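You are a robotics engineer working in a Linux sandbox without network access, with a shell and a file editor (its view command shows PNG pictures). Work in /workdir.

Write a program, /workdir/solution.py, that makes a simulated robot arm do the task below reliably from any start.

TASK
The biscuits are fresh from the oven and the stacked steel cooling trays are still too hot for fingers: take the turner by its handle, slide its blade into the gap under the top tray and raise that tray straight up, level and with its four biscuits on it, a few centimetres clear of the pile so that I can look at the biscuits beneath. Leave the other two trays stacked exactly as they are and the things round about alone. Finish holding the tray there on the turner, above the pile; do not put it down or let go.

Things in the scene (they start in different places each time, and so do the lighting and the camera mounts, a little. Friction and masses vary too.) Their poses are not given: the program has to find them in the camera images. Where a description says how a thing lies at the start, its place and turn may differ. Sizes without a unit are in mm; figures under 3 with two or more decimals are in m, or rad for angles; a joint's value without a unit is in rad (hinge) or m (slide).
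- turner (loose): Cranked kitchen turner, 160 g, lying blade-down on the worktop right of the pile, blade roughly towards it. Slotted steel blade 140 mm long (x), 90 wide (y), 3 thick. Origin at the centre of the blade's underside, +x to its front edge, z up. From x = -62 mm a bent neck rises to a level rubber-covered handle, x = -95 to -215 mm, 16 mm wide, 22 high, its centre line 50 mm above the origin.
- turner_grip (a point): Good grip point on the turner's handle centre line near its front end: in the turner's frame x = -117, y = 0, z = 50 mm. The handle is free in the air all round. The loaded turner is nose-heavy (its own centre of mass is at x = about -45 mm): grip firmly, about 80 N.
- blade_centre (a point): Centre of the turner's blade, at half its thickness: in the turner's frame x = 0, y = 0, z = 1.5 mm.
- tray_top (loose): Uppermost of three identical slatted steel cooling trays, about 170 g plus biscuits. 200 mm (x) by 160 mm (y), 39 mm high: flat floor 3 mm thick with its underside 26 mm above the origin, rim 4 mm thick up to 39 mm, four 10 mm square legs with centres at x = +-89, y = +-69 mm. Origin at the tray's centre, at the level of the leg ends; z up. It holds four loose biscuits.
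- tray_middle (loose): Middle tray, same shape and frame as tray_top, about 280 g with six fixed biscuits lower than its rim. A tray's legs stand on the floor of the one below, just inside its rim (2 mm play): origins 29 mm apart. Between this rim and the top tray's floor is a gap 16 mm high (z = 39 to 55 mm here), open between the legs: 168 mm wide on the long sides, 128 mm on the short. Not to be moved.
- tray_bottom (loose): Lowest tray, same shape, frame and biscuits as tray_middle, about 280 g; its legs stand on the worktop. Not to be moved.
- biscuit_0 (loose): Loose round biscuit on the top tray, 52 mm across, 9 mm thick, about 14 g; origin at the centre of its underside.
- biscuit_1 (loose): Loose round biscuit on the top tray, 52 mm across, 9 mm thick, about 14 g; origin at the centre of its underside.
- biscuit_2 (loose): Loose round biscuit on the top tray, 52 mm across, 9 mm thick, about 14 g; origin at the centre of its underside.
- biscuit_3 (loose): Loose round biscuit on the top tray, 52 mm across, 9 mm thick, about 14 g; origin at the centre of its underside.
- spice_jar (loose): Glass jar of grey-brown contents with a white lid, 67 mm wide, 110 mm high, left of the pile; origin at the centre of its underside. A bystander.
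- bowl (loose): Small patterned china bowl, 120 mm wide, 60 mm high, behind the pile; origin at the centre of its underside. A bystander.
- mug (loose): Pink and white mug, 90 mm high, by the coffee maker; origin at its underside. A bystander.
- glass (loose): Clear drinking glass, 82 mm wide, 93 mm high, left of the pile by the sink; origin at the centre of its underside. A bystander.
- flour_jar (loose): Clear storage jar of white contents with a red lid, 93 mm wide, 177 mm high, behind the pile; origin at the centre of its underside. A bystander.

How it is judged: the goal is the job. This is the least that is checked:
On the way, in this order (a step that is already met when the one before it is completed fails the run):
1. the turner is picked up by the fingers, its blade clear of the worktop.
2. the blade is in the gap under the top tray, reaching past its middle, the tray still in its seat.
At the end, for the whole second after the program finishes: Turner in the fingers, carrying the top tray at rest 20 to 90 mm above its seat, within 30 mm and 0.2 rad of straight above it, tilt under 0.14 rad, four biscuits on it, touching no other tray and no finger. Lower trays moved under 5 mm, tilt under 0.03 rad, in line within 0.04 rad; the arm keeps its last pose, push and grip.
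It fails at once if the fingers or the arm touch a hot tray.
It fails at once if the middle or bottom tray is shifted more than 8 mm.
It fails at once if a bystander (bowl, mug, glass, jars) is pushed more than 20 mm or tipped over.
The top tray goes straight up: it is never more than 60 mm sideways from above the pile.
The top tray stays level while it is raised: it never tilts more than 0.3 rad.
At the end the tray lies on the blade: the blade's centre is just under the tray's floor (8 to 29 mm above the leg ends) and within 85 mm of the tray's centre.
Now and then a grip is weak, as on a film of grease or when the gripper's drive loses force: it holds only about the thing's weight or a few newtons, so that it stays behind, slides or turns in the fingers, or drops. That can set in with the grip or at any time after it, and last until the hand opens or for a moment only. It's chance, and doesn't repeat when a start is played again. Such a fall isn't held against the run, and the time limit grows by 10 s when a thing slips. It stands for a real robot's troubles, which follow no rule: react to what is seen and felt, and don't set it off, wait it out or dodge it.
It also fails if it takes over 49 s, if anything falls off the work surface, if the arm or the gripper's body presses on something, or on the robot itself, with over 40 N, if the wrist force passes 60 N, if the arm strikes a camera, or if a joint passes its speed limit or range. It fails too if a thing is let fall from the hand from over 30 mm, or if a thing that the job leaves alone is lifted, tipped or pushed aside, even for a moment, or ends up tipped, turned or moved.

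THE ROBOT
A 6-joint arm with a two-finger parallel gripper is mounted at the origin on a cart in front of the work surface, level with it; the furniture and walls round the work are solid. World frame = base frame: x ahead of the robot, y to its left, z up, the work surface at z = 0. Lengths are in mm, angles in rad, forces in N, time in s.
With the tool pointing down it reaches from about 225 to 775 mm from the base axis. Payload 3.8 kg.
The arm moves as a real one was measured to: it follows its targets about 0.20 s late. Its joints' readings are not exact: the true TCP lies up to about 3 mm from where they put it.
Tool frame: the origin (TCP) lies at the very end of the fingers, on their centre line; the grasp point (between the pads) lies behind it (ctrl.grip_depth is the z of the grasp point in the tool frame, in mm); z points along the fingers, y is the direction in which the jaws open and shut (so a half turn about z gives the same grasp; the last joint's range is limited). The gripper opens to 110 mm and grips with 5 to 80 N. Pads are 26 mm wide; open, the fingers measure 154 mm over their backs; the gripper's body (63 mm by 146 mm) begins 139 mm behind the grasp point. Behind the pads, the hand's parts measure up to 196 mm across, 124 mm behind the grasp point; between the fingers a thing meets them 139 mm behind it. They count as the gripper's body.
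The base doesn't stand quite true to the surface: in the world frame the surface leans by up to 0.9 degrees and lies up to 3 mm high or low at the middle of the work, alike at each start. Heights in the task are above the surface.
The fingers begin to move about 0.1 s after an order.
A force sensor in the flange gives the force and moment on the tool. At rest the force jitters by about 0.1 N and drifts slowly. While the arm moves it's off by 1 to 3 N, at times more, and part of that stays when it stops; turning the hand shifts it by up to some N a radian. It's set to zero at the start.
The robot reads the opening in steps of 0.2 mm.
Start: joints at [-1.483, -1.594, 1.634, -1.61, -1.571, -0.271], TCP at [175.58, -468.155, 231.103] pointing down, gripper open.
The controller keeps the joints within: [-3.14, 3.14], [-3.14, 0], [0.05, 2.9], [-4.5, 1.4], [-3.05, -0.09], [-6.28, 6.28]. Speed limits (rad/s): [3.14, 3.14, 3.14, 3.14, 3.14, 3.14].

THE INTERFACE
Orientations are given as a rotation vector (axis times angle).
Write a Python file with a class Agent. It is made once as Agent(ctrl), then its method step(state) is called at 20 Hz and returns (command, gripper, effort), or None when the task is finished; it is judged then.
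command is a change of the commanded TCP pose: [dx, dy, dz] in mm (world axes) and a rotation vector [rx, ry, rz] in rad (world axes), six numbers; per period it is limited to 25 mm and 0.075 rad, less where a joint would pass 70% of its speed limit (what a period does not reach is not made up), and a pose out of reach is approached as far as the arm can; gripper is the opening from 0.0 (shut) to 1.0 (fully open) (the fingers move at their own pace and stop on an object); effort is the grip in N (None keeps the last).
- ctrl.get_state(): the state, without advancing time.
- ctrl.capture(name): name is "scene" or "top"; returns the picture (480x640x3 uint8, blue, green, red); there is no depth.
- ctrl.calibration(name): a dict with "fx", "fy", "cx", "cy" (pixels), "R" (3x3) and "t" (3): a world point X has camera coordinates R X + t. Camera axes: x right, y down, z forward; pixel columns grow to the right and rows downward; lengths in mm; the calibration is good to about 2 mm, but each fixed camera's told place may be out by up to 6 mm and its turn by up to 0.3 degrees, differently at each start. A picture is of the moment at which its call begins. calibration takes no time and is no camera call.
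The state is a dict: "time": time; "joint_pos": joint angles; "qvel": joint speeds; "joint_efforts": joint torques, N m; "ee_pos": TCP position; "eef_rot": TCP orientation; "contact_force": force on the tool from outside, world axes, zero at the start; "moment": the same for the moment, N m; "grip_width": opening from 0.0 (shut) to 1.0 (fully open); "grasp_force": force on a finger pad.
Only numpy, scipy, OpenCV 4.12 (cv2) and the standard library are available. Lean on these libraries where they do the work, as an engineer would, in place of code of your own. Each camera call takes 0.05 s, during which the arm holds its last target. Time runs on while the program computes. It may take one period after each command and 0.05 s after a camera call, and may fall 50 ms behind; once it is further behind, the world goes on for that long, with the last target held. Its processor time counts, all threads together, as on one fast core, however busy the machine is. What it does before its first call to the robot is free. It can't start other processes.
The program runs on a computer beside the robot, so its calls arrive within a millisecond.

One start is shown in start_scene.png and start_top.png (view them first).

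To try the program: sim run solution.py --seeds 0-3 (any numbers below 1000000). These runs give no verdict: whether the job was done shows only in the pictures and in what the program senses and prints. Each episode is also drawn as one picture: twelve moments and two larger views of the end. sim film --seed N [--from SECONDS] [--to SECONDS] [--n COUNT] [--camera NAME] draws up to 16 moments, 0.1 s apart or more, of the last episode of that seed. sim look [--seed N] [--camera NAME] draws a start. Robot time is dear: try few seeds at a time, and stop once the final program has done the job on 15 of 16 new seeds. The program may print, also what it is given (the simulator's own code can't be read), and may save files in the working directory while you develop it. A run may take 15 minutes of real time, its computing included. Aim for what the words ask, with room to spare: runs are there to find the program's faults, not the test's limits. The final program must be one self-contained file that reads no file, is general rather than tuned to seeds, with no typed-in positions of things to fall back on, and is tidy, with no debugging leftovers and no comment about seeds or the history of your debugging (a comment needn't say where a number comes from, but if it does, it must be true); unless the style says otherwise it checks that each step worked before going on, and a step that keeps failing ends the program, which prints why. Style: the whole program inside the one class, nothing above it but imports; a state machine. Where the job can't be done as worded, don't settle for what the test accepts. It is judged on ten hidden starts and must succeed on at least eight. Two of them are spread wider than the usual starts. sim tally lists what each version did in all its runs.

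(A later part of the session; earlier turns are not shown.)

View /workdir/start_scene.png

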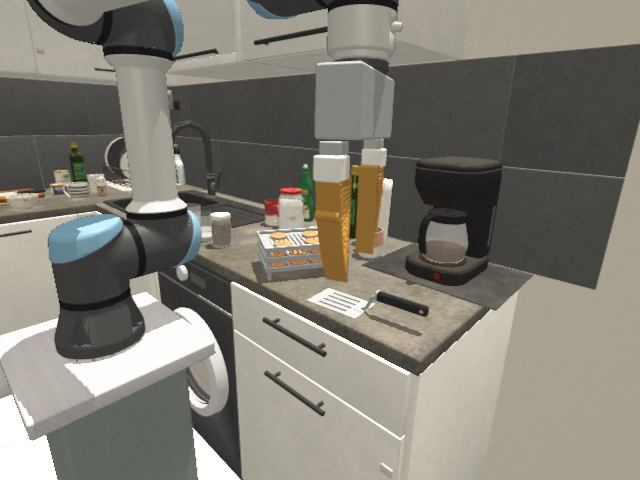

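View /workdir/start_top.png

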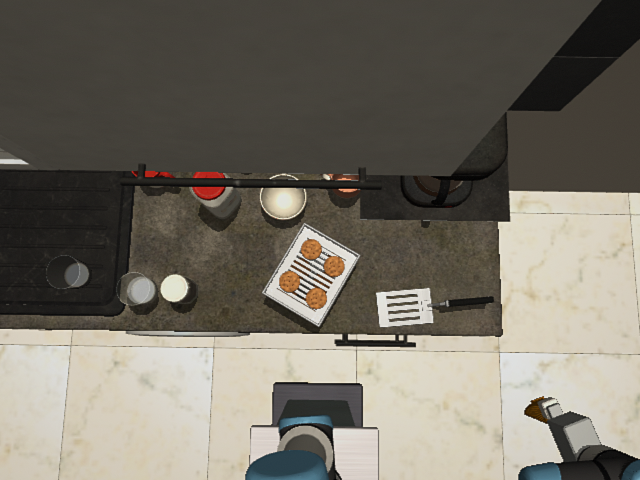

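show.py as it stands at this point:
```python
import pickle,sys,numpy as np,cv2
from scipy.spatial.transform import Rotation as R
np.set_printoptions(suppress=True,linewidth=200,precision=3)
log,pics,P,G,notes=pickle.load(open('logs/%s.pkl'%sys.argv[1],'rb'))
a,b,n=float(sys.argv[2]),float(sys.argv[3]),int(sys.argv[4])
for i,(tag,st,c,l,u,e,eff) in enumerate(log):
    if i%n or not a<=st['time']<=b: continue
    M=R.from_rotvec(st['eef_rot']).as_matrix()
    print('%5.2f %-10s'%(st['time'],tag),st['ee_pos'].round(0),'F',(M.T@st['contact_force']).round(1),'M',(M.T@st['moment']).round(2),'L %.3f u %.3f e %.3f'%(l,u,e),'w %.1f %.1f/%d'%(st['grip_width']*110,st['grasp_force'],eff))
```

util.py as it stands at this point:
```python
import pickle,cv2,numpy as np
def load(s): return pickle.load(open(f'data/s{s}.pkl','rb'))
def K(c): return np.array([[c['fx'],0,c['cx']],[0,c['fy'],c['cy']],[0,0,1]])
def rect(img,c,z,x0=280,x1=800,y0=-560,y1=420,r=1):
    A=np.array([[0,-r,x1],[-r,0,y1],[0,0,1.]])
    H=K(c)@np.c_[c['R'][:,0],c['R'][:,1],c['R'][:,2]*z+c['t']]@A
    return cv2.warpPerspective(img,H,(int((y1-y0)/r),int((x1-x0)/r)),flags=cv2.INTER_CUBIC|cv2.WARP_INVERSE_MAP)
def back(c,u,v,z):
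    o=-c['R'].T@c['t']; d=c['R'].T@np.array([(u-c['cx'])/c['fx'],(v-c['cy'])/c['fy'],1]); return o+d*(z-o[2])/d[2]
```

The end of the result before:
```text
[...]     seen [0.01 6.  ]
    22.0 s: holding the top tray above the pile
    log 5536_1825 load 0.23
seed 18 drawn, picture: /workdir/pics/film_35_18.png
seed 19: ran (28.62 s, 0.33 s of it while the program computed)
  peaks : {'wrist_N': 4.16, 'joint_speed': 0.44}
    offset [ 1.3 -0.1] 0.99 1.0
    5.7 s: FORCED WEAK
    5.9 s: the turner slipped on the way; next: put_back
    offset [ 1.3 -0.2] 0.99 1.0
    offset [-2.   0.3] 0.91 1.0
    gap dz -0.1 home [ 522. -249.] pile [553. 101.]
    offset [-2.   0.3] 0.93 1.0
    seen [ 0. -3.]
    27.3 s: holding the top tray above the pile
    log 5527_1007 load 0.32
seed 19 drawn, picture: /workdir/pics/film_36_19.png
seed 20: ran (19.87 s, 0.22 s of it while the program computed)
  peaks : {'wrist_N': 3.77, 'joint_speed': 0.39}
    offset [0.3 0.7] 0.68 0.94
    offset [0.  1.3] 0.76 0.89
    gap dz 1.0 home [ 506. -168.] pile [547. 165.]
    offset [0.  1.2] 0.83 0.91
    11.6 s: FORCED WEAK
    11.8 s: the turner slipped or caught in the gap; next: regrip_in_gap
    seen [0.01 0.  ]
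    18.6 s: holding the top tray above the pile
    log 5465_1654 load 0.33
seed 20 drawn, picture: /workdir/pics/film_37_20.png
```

```bash
cd /workdir; python3 show.py 5704_1676 3 8.8 2; python3 show.py 5704_1676 12 15.6 2;  python3 show.py 5704_1676 34 39 3; sim film --seed 18 --from 15.9 --to 20.4 --n 16; cat > pv.py <<'E'
import pickle,sys,numpy as np,cv2
from util import K
rows=[]
for k in sys.argv[1:]:
    log,pics,P,G,notes=pickle.load(open('logs/%s.pkl'%k,'rb'))
    for p in [pics[0]]+[p for p in pics[1:] if p[0]!='survey'][-2:]:
        r=[]
        for im,c in p[2:]:
            u=K(c)@(c['R']@(P[:3,3]+(0,-40,90))+c['t']); u=u[:2]/u[2]
            r.append(cv2.resize(cv2.getRectSubPix(im,(150,110),tuple(np.round(u))),None,fx=4,fy=4,interpolation=cv2.INTER_CUBIC))
        rows.append(np.vstack(r))
cv2.imwrite('a.png',np.vstack([np.hstack(rows[i:i+3]) for i in range(0,len(rows),3)]))
E
python3 pv.py 5536_1825 5704_1676
```

View /workdir/a.png

```text
 3.13 grip       [ 499. -348.   31.] F [ 1.1  0.5 -0.4] M [ 0.02 -0.04 -0.05] L 0.043 u 0.019 e 0.000 w 51.9 0.0/80
 3.23 grip       [ 499. -348.   31.] F [ 1.   0.4 -0.5] M [ 0.01 -0.05 -0.05] L 0.046 u 0.008 e 0.051 w 26.1 0.0/80
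 3.33 grip       [ 499. -348.   31.] F [ 0.6  0.8 -0.7] M [-0.07 -0.07 -0.03] L 0.066 u 0.295 e 0.051 w 13.2 79.6/80
 3.43 pick_up    [ 499. -348.   31.] F [ 0.6  0.7 -0.6] M [-0.05 -0.06 -0.03] L 0.051 u 0.008 e 0.051 w 13.2 79.6/80
 3.53 pick_up    [ 499. -348.   31.] F [ 0.5  1.  -0.3] M [-0.14 -0.07  0.01] L 0.066 u 0.013 e 0.051 w 13.2 79.6/80
 3.63 pick_up    [ 499. -348.   32.] F [0.3 1.1 1.1] M [ 0.04 -0.15 -0.03] L 0.178 u 0.059 e 0.051 w 13.2 79.6/80
 3.73 pick_up    [ 499. -348.   34.] F [1.3 1.  1.1] M [ 0.04 -0.14 -0.04] L 0.150 u 0.076 e 0.051 w 13.2 79.6/80
 3.83 pick_up    [ 499. -348.   37.] F [0.2 1.8 0.5] M [ 0.07 -0.12 -0.01] L 0.120 u 0.053 e 0.051 w 13.2 79.6/80
 3.93 pick_up    [ 499. -348.   38.] F [-0.5  2.4  0.8] M [ 0.07 -0.11 -0.01] L 0.105 u 0.038 e 0.051 w 13.2 79.6/80
 4.03 pick_up    [ 499. -348.   39.] F [-0.1  1.5  1.6] M [ 0.06 -0.11 -0.01] L 0.112 u -0.009 e 0.051 w 13.2 79.6/80
 4.13 regrip     [ 499. -348.   39.] F [0.2 1.6 1.3] M [ 0.07 -0.1  -0.01] L 0.096 u -0.013 e 0.051 w 13.2 79.6/80
 4.23 regrip     [ 499. -348.   39.] F [0.1 1.6 1.4] M [ 0.08 -0.11 -0.02] L 0.109 u -0.008 e 0.051 w 13.2 79.6/80
 4.33 regrip     [ 499. -348.   38.] F [0.3 2.  1.5] M [ 0.06 -0.12 -0.02] L 0.115 u 0.003 e 0.051 w 13.2 79.6/80
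 4.43 regrip     [ 499. -348.   36.] F [-0.5  1.6  0.4] M [ 0.03 -0.1  -0.01] L 0.093 u 0.005 e 0.051 w 13.2 79.6/80
 4.53 regrip     [ 499. -348.   34.] F [-0.   0.9  1. ] M [ 0.01 -0.13 -0.03] L 0.128 u 0.015 e 0.051 w 13.2 79.6/80
 4.63 regrip     [ 499. -348.   32.] F [0.1 0.8 0.4] M [-0.01 -0.11 -0.01] L 0.108 u 0.007 e 0.051 w 13.2 79.6/80
 4.73 regrip     [ 499. -348.   31.] F [-0.3  0.3  0.3] M [-0.01 -0.07  0.03] L 0.078 u -0.011 e 0.051 w 13.2 79.6/80
 4.83 regrip     [ 499. -348.   31.] F [-0.7  0.5 -0.8] M [-0.    0.01  0.01] L -0.017 u -0.114 e 0.051 w 22.5 0.0/80
 4.93 regrip     [ 499. -348.   31.] F [-0.6  0.2 -0.6] M [0.   0.   0.01] L -0.004 u -0.127 e 0.051 w 47.3 0.0/80
 5.03 grip       [ 499. -348.   31.] F [-0.3  0.4 -0.7] M [0.   0.   0.02] L 0.003 u -0.120 e 0.051 w 51.4 0.0/80
 5.13 grip       [ 499. -348.   31.] F [-0.4  0.2 -0.7] M [ 0.   -0.    0.02] L 0.002 u -0.056 e -0.006 w 42.8 0.0/80
 5.23 grip       [ 499. -348.   31.] F [-0.8 -0.7 -1.8] M [ 0.25 -0.15 -0.16] L 0.157 u 0.076 e -0.006 w 13.2 79.9/80
 5.33 grip       [ 499. -348.   31.] F [-0.3 -0.1 -0.8] M [-0.02  0.06 -0.  ] L -0.062 u -0.055 e -0.006 w 13.2 79.9/80
 5.43 pick_up    [ 499. -348.   31.] F [-0.4  0.3 -0. ] M [-0.12 -0.04  0.03] L 0.034 u -0.006 e -0.006 w 13.4 33.3/80
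 5.53 pick_up    [ 499. -348.   31.] F [-0.3  0.4  0.7] M [-0.06  0.01  0.03] L -0.018 u 0.017 e -0.006 w 15.3 7.6/80
 5.63 pick_up    [ 499. -348.   33.] F [-0.3  0.6  0.7] M [-0.04  0.01  0.04] L -0.016 u -0.000 e -0.006 w 15.3 7.4/80
 5.73 regrip     [ 499. -348.   36.] F [ 0.9  1.  -0.2] M [ 0.02 -0.03 -0.04] L 0.024 u 0.034 e -0.006 w 15.3 7.4/80
 5.83 regrip     [ 499. -348.   37.] F [1.2 0.4 0.4] M [ 0.03 -0.04 -0.03] L 0.034 u 0.050 e -0.006 w 15.3 7.4/80
 5.93 regrip     [ 499. -348.   37.] F [ 1.   0.5 -1.1] M [ 0.07 -0.05 -0.05] L 0.045 u 0.048 e -0.006 w 15.3 7.4/80
 6.03 regrip     [ 499. -348.   35.] F [ 1.2  1.5 -1.9] M [-0.07 -0.07 -0.03] L 0.061 u 0.030 e -0.006 w 15.3 7.4/80
 6.13 regrip     [ 499. -348.   33.] F [ 0.9  0.7 -1.7] M [-0.16 -0.06 -0.03] L 0.053 u 0.032 e -0.006 w 15.3 7.4/80
 6.23 regrip     [ 499. -348.   32.] F [ 0.8  0.6 -1.7] M [-0.15 -0.05 -0.02] L 0.047 u 0.030 e -0.006 w 15.3 7.4/80
 6.33 regrip     [ 499. -348.   31.] F [ 0.8  0.9 -1.9] M [-0.14 -0.06 -0.02] L 0.060 u 0.004 e -0.006 w 15.3 7.4/80
 6.43 regrip     [ 499. -348.   31.] F [ 0.5  0.3 -1. ] M [-0.01 -0.04 -0.03] L 0.046 u -0.016 e -0.006 w 40.1 0.0/80
 6.53 grip       [ 499. -348.   31.] F [ 0.5  0.5 -1. ] M [-0.02 -0.03 -0.03] L 0.026 u -0.022 e -0.006 w 50.5 0.0/80
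 6.63 grip       [ 499. -348.   31.] F [ 0.6  0.6 -1.2] M [-0.01 -0.03 -0.03] L 0.030 u -0.015 e -0.006 w 51.8 0.0/80
 6.73 grip       [ 499. -348.   31.] F [ 0.3  0.5 -1.1] M [-0.01 -0.04 -0.02] L 0.046 u -0.006 e 0.033 w 26.1 0.0/80
 6.83 grip       [ 499. -348.   31.] F [ 0.6  0.6 -0.9] M [-0.05 -0.02 -0.03] L 0.026 u -0.020 e 0.033 w 11.6 80.0/80
 6.93 pick_up    [ 499. -348.   31.] F [ 0.5  0.5 -0.9] M [-0.04 -0.03 -0.01] L 0.030 u -0.005 e 0.033 w 11.6 80.0/80
 7.03 pick_up    [ 499. -348.   31.] F [0.1 0.7 0.3] M [-0.08 -0.06  0.  ] L 0.058 u 0.013 e 0.033 w 13.2 41.4/80
 7.13 pick_up    [ 499. -348.   32.] F [0.2 0.5 0.9] M [-0.03  0.01 -0.01] L 0.007 u -0.036 e 0.033 w 13.2 40.2/80
 7.23 regrip     [ 499. -348.   34.] F [0.5 0.3 0.2] M [-0.    0.01 -0.01] L -0.004 u -0.029 e 0.033 w 13.2 40.2/80
 7.33 regrip     [ 499. -348.   37.] F [1.5 1.1 1.2] M [ 0.04 -0.04 -0.03] L 0.036 u -0.000 e 0.033 w 13.2 40.2/80
 7.43 regrip     [ 499. -348.   37.] F [0.5 1.2 0.9] M [ 0.03 -0.07 -0.01] L 0.069 u 0.023 e 0.033 w 13.2 40.2/80
 7.53 regrip     [ 499. -348.   36.] F [0.9 0.8 0.5] M [-0.   -0.06 -0.03] L 0.069 u 0.040 e 0.033 w 13.2 40.2/80
 7.63 regrip     [ 499. -348.   34.] F [ 0.5  0.9 -0.6] M [-0.04 -0.05 -0.01] L 0.047 u 0.026 e 0.033 w 13.2 40.2/80
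 7.73 regrip     [ 499. -348.   32.] F [-0.8  0.3 -0.1] M [-0.03 -0.02  0.01] L 0.026 u 0.001 e 0.033 w 13.2 40.2/80
 7.83 regrip     [ 499. -348.   31.] F [-0.   0.4 -0.3] M [-0.06 -0.05  0.01] L 0.052 u 0.005 e 0.033 w 13.2 40.2/80
 7.93 regrip     [ 499. -348.   31.] F [ 0.5  0.4 -1.6] M [-0.03 -0.03 -0.03] L 0.029 u -0.012 e 0.033 w 22.3 0.0/80
 8.03 regrip     [ 499. -348.   31.] F [ 0.2  0.3 -1.5] M [-0.04 -0.04 -0.02] L 0.039 u -0.007 e 0.033 w 47.3 0.0/80
 8.13 grip       [ 499. -348.   31.] F [ 0.1  0.3 -1.6] M [-0.04 -0.02 -0.01] L 0.023 u -0.002 e 0.033 w 51.4 0.0/80
 8.23 grip       [ 499. -348.   31.] F [ 0.1  0.3 -1.9] M [-0.04 -0.03 -0.01] L 0.033 u 0.000 e 0.031 w 42.8 0.0/80
 8.33 grip       [ 499. -348.   31.] F [-0.   0.4 -1.4] M [-0.07 -0.04 -0.02] L 0.037 u -0.000 e 0.031 w 11.9 80.3/80
 8.43 grip       [ 499. -348.   31.] F [ 0.1  0.  -1.5] M [-0.09 -0.02 -0.  ] L 0.024 u -0.002 e 0.031 w 11.6 80.0/80
 8.53 pick_up    [ 499. -348.   31.] F [ 0.2  0.2 -1.6] M [-0.1  -0.03  0.  ] L 0.034 u -0.012 e 0.031 w 11.6 80.0/80
 8.63 pick_up    [ 499. -348.   31.] F [ 0.  -0.  -0.4] M [-0.09  0.   -0.  ] L -0.014 u -0.020 e 0.031 w 11.6 80.0/80
 8.73 pick_up    [ 499. -348.   33.] F [1.4 0.7 1.4] M [-0.   -0.11 -0.04] L 0.107 u 0.055 e 0.031 w 11.6 80.0/80
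12.03 touch_rim  [ 552. -121.  138.] F [-1.2  0.8 -0.2] M [ 0.03 -0.2   0.01] L 0.104 u -0.000 e 0.031 w 11.6 80.0/80
12.13 touch_rim  [ 554. -116.  138.] F [-0.2  1.6  1.1] M [ 0.   -0.13 -0.01] L 0.132 u 0.021 e 0.031 w 11.6 80.0/80
12.23 touch_rim  [ 555. -111.  138.] F [-0.1  1.   0.8] M [-0.02 -0.05  0.02] L 0.123 u 0.029 e 0.031 w 11.6 80.0/80
12.33 touch_rim  [ 556. -108.  138.] F [-0.3  1.5  0.6] M [ 0.02 -0.11 -0.  ] L 0.128 u 0.013 e 0.031 w 11.6 80.0/80
12.43 touch_rim  [ 557. -106.  138.] F [0.2 0.1 1.6] M [-0.02 -0.13 -0.01] L 0.143 u 0.014 e 0.031 w 11.6 80.0/80
12.53 touch_rim  [ 557. -104.  138.] F [0.2 0.4 1.3] M [ 0.04 -0.11 -0.01] L 0.115 u 0.005 e 0.031 w 11.6 80.0/80
12.63 touch_rim  [ 557. -102.  138.] F [-0.7  0.7  0.9] M [ 0.01 -0.12 -0.  ] L 0.121 u -0.011 e 0.031 w 11.6 80.0/80
12.73 touch_rim  [ 557. -100.  138.] F [0.1 0.5 0.6] M [ 0.   -0.13 -0.  ] L 0.128 u -0.015 e 0.031 w 11.6 80.0/80
12.83 touch_rim  [557. -99. 138.] F [-0.1  1.5  1.4] M [ 0.05 -0.09  0.01] L 0.087 u -0.031 e 0.031 w 11.6 80.0/80
12.93 touch_rim  [557. -97. 138.] F [-0.3  0.6  1. ] M [ 0.04 -0.12 -0.01] L 0.116 u -0.017 e 0.031 w 11.6 80.0/80
13.03 touch_rim  [557. -95. 138.] F [-0.2  1.6  0.4] M [ 0.03 -0.1   0.02] L 0.102 u -0.012 e 0.031 w 11.6 80.0/80
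13.13 touch_rim  [558. -93. 138.] F [-0.8  1.2  1. ] M [ 0.03 -0.1   0.03] L 0.106 u -0.008 e 0.031 w 11.6 80.0/80
13.23 touch_rim  [558. -91. 138.] F [-0.9  0.8  0.5] M [ 0.   -0.06  0.02] L 0.072 u -0.021 e 0.031 w 11.6 80.0/80
13.33 touch_rim  [558. -90. 137.] F [-0.6  1.   1. ] M [ 0.03 -0.06  0.02] L 0.081 u -0.008 e 0.031 w 11.6 80.0/80
13.43 touch_rim  [558. -90. 137.] F [-0.8  0.5  1. ] M [ 0.02 -0.08  0.03] L 0.089 u -0.013 e 0.031 w 11.6 80.0/80
13.53 touch_rim  [558. -90. 136.] F [-0.1  0.5  0.1] M [-0.01 -0.11  0.  ] L 0.107 u 0.017 e 0.031 w 11.6 80.0/80
13.63 touch_rim  [558. -90. 135.] F [-0.2  0.3  1.1] M [ 0.02 -0.12  0.01] L 0.119 u 0.027 e 0.031 w 11.6 80.0/80
13.73 touch_rim  [558. -90. 133.] F [0.4 0.5 1.1] M [ 0.01 -0.13  0.  ] L 0.133 u 0.036 e 0.031 w 11.6 80.0/80
13.83 touch_rim  [558. -90. 132.] F [-0.1  0.3  1.6] M [ 0.04 -0.13 -0.  ] L 0.129 u 0.018 e 0.031 w 11.6 80.0/80
13.93 touch_rim  [558. -90. 131.] F [-0.3  0.1  1.2] M [ 0.01 -0.07  0.01] L 0.068 u -0.023 e 0.031 w 11.6 80.0/80
14.03 touch_rim  [558. -90. 130.] F [-0.3  0.1  1. ] M [ 0.04 -0.07 -0.01] L 0.072 u -0.038 e 0.031 w 11.6 80.0/80
14.13 touch_rim  [558. -90. 129.] F [-0.3  1.   0.4] M [ 0.06 -0.04 -0.01] L 0.040 u -0.065 e 0.031 w 11.6 80.0/80
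14.23 touch_rim  [558. -90. 128.] F [-0.1  0.1  0. ] M [ 0.03 -0.03 -0.01] L 0.023 u -0.076 e 0.031 w 11.6 80.0/80
14.33 touch_rim  [558. -90. 127.] F [-0.5  0.6 -0.2] M [ 0.05  0.   -0.02] L -0.001 u -0.068 e 0.031 w 11.6 80.0/80
14.43 touch_rim  [558. -90. 126.] F [ 0.2  0.2 -0.8] M [ 0.05  0.   -0.03] L -0.008 u -0.057 e 0.031 w 11.6 80.0/80
14.53 touch_rim  [558. -90. 125.] F [-0.   0.9 -0.9] M [ 0.06  0.02 -0.02] L -0.027 u -0.052 e 0.031 w 11.6 80.0/80
14.63 touch_rim  [558. -90. 124.] F [-0.6  1.3 -1.3] M [ 0.09  0.08 -0.01] L -0.089 u -0.098 e 0.031 w 11.6 80.0/80
14.73 touch_rim  [558. -90. 123.] F [ 0.8  0.6 -1.8] M [ 0.07  0.04 -0.06] L -0.038 u -0.056 e 0.031 w 11.6 80.0/80
14.83 touch_rim  [558. -90. 122.] F [ 0.7  0.9 -1.6] M [ 0.09  0.05 -0.06] L -0.044 u -0.040 e 0.031 w 11.6 80.0/80
14.93 touch_rim  [558. -90. 121.] F [ 0.3  0.1 -1.5] M [ 0.07  0.07 -0.06] L -0.063 u -0.025 e 0.031 w 11.6 80.0/80
15.03 touch_rim  [558. -90. 120.] F [-0.4  0.7 -2.4] M [ 0.08  0.1  -0.05] L -0.099 u -0.042 e 0.031 w 11.6 80.0/80
15.13 touch_rim  [558. -90. 119.] F [-0.2  1.4 -3. ] M [ 0.09  0.11 -0.07] L -0.111 u -0.052 e 0.031 w 11.6 80.0/80
15.23 touch_rim  [558. -90. 117.] F [ 0.2  0.9 -3.2] M [ 0.09  0.11 -0.08] L -0.116 u -0.066 e 0.031 w 11.6 80.0/80
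15.33 put_back   [558. -90. 116.] F [-1.   0.8 -3.3] M [ 0.1   0.16 -0.05] L -0.159 u -0.070 e 0.031 w 11.6 80.0/80
15.43 put_back   [558. -90. 115.] F [-0.9  1.2 -3.3] M [ 0.1   0.17 -0.03] L -0.151 u -0.055 e 0.031 w 11.6 80.0/80
15.53 put_back   [558. -90. 115.] F [ 1.4  0.5 -3. ] M [ 0.04  0.86 -0.04] L -0.811 u -0.590 e 0.031 w 11.6 80.0/80
34.02 insert     [560. -36. 105.] F [0.2 0.9 0.3] M [ 0.01 -0.13 -0.02] L 0.131 u 0.003 e 0.011 w 11.6 79.9/80
34.17 insert     [561. -22. 105.] F [-1.3  1.8  0.9] M [ 0.03 -0.09  0.01] L 0.099 u -0.001 e 0.011 w 11.6 79.9/80
34.33 insert     [562.  -8. 105.] F [-0.4 -0.2  1.8] M [-0.01 -0.09 -0.  ] L 0.115 u -0.016 e 0.011 w 11.6 79.9/80
34.48 insert     [563.   3. 105.] F [0.3 0.9 0.8] M [ 0.03 -0.1  -0.02] L 0.134 u 0.009 e 0.011 w 11.6 79.9/80
34.62 insert     [563.  13. 105.] F [0.3 1.7 1.9] M [ 0.07 -0.08 -0.03] L 0.115 u 0.012 e 0.011 w 11.6 79.9/80
34.77 insert     [564.  19. 105.] F [0.3 0.7 0.7] M [ 0.03 -0.07  0.01] L 0.123 u -0.015 e 0.011 w 11.6 79.9/80
34.92 raise_tray [564.  21. 105.] F [-0.9  0.8  1.1] M [ 0.04 -0.08  0.01] L 0.100 u -0.025 e 0.011 w 11.6 79.9/80
35.08 raise_tray [564.  22. 105.] F [-0.2  0.6  0.8] M [ 0.01 -0.12 -0.  ] L 0.119 u -0.012 e 0.011 w 11.6 79.9/80
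35.23 raise_tray [564.  22. 106.] F [-0.1  0.9  1.1] M [ 0.03 -0.12  0.02] L 0.127 u 0.014 e 0.011 w 11.6 79.9/80
35.38 raise_tray [564.  22. 108.] F [0.4 0.5 1.3] M [ 0.03 -0.13 -0.01] L 0.131 u 0.009 e 0.011 w 11.6 79.9/80
35.52 raise_tray [564.  22. 111.] F [0.1 0.6 1.3] M [ 0.03 -0.12  0.  ] L 0.124 u 0.025 e 0.011 w 11.6 79.9/80
35.67 raise_tray [564.  22. 116.] F [1.2 0.7 2.5] M [ 0.03 -0.16 -0.04] L 0.161 u 0.018 e 0.011 w 11.6 79.9/80
35.83 raise_tray [564.  22. 121.] F [1.1 0.3 3.3] M [ 0.03 -0.27 -0.02] L 0.272 u 0.093 e 0.011 w 11.6 79.9/80
35.98 raise_tray [564.  22. 127.] F [0.4 0.9 4.2] M [ 0.04 -0.35 -0.01] L 0.341 u 0.260 e 0.011 w 11.6 79.9/80
36.12 raise_tray [564.  22. 133.] F [0.1 1.  4.7] M [ 0.05 -0.47 -0.02] L 0.470 u 0.291 e 0.011 w 11.6 79.9/80
36.27 raise_tray [564.  22. 139.] F [0.9 0.3 3.6] M [ 0.02 -0.47 -0.04] L 0.472 u 0.100 e 0.011 w 11.6 79.9/80
36.42 raise_tray [564.  22. 145.] F [0.6 1.4 2.8] M [ 0.04 -0.46 -0.03] L 0.457 u 0.017 e 0.011 w 11.6 79.9/80
36.58 raise_tray [564.  22. 150.] F [0.2 0.3 3.7] M [ 0.03 -0.46 -0.03] L 0.462 u -0.009 e 0.011 w 11.6 79.9/80
36.73 raise_tray [564.  22. 154.] F [0.7 1.5 3.8] M [ 0.03 -0.47 -0.03] L 0.470 u -0.010 e 0.011 w 11.6 79.9/80
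36.88 raise_tray [564.  22. 156.] F [1.4 0.2 3.8] M [ 0.02 -0.48 -0.05] L 0.477 u 0.013 e 0.011 w 11.6 79.9/80
37.02 level      [564.  22. 157.] F [ 0.4 -0.2  3.4] M [-0.01 -0.46 -0.  ] L 0.457 u -0.012 e 0.011 w 11.6 79.9/80
37.27 raise_tray [564.  22. 157.] F [ 1.  -0.   3.6] M [-0.01 -0.48 -0.02] L 0.475 u -0.003 e 0.011 w 11.6 79.9/80
37.42 raise_tray [564.  22. 157.] F [ 0.7 -0.   3.9] M [-0.   -0.46 -0.02] L 0.469 u -0.011 e 0.011 w 11.6 79.9/80
37.58 raise_tray [564.  22. 157.] F [0.8 0.6 3.7] M [ 0.01 -0.49 -0.03] L 0.487 u 0.017 e 0.011 w 11.6 79.9/80
37.73 raise_tray [564.  22. 157.] F [0.3 0.5 3.4] M [ 0.   -0.51 -0.01] L 0.509 u 0.023 e 0.011 w 11.6 79.9/80
37.88 raise_tray [564.  22. 157.] F [0.3 0.9 3.2] M [ 0.01 -0.57 -0.02] L 0.569 u 0.078 e 0.011 w 11.6 79.9/80
38.02 raise_tray [564.  23. 157.] F [ 0.5 -0.   3.3] M [-0.01 -0.61 -0.02] L 0.611 u 0.121 e 0.011 w 11.6 79.9/80
38.17 raise_tray [564.  23. 157.] F [1.1 0.8 3.7] M [ 0.03 -0.68 -0.04] L 0.680 u 0.150 e 0.011 w 11.6 79.9/80
38.42 done       [564.  23. 157.] F [0.7 0.3 3.4] M [ 0.01 -0.7  -0.03] L 0.705 u 0.107 e 0.011 w 11.6 79.9/80
picture: /workdir/pics/part_1_18.png
```

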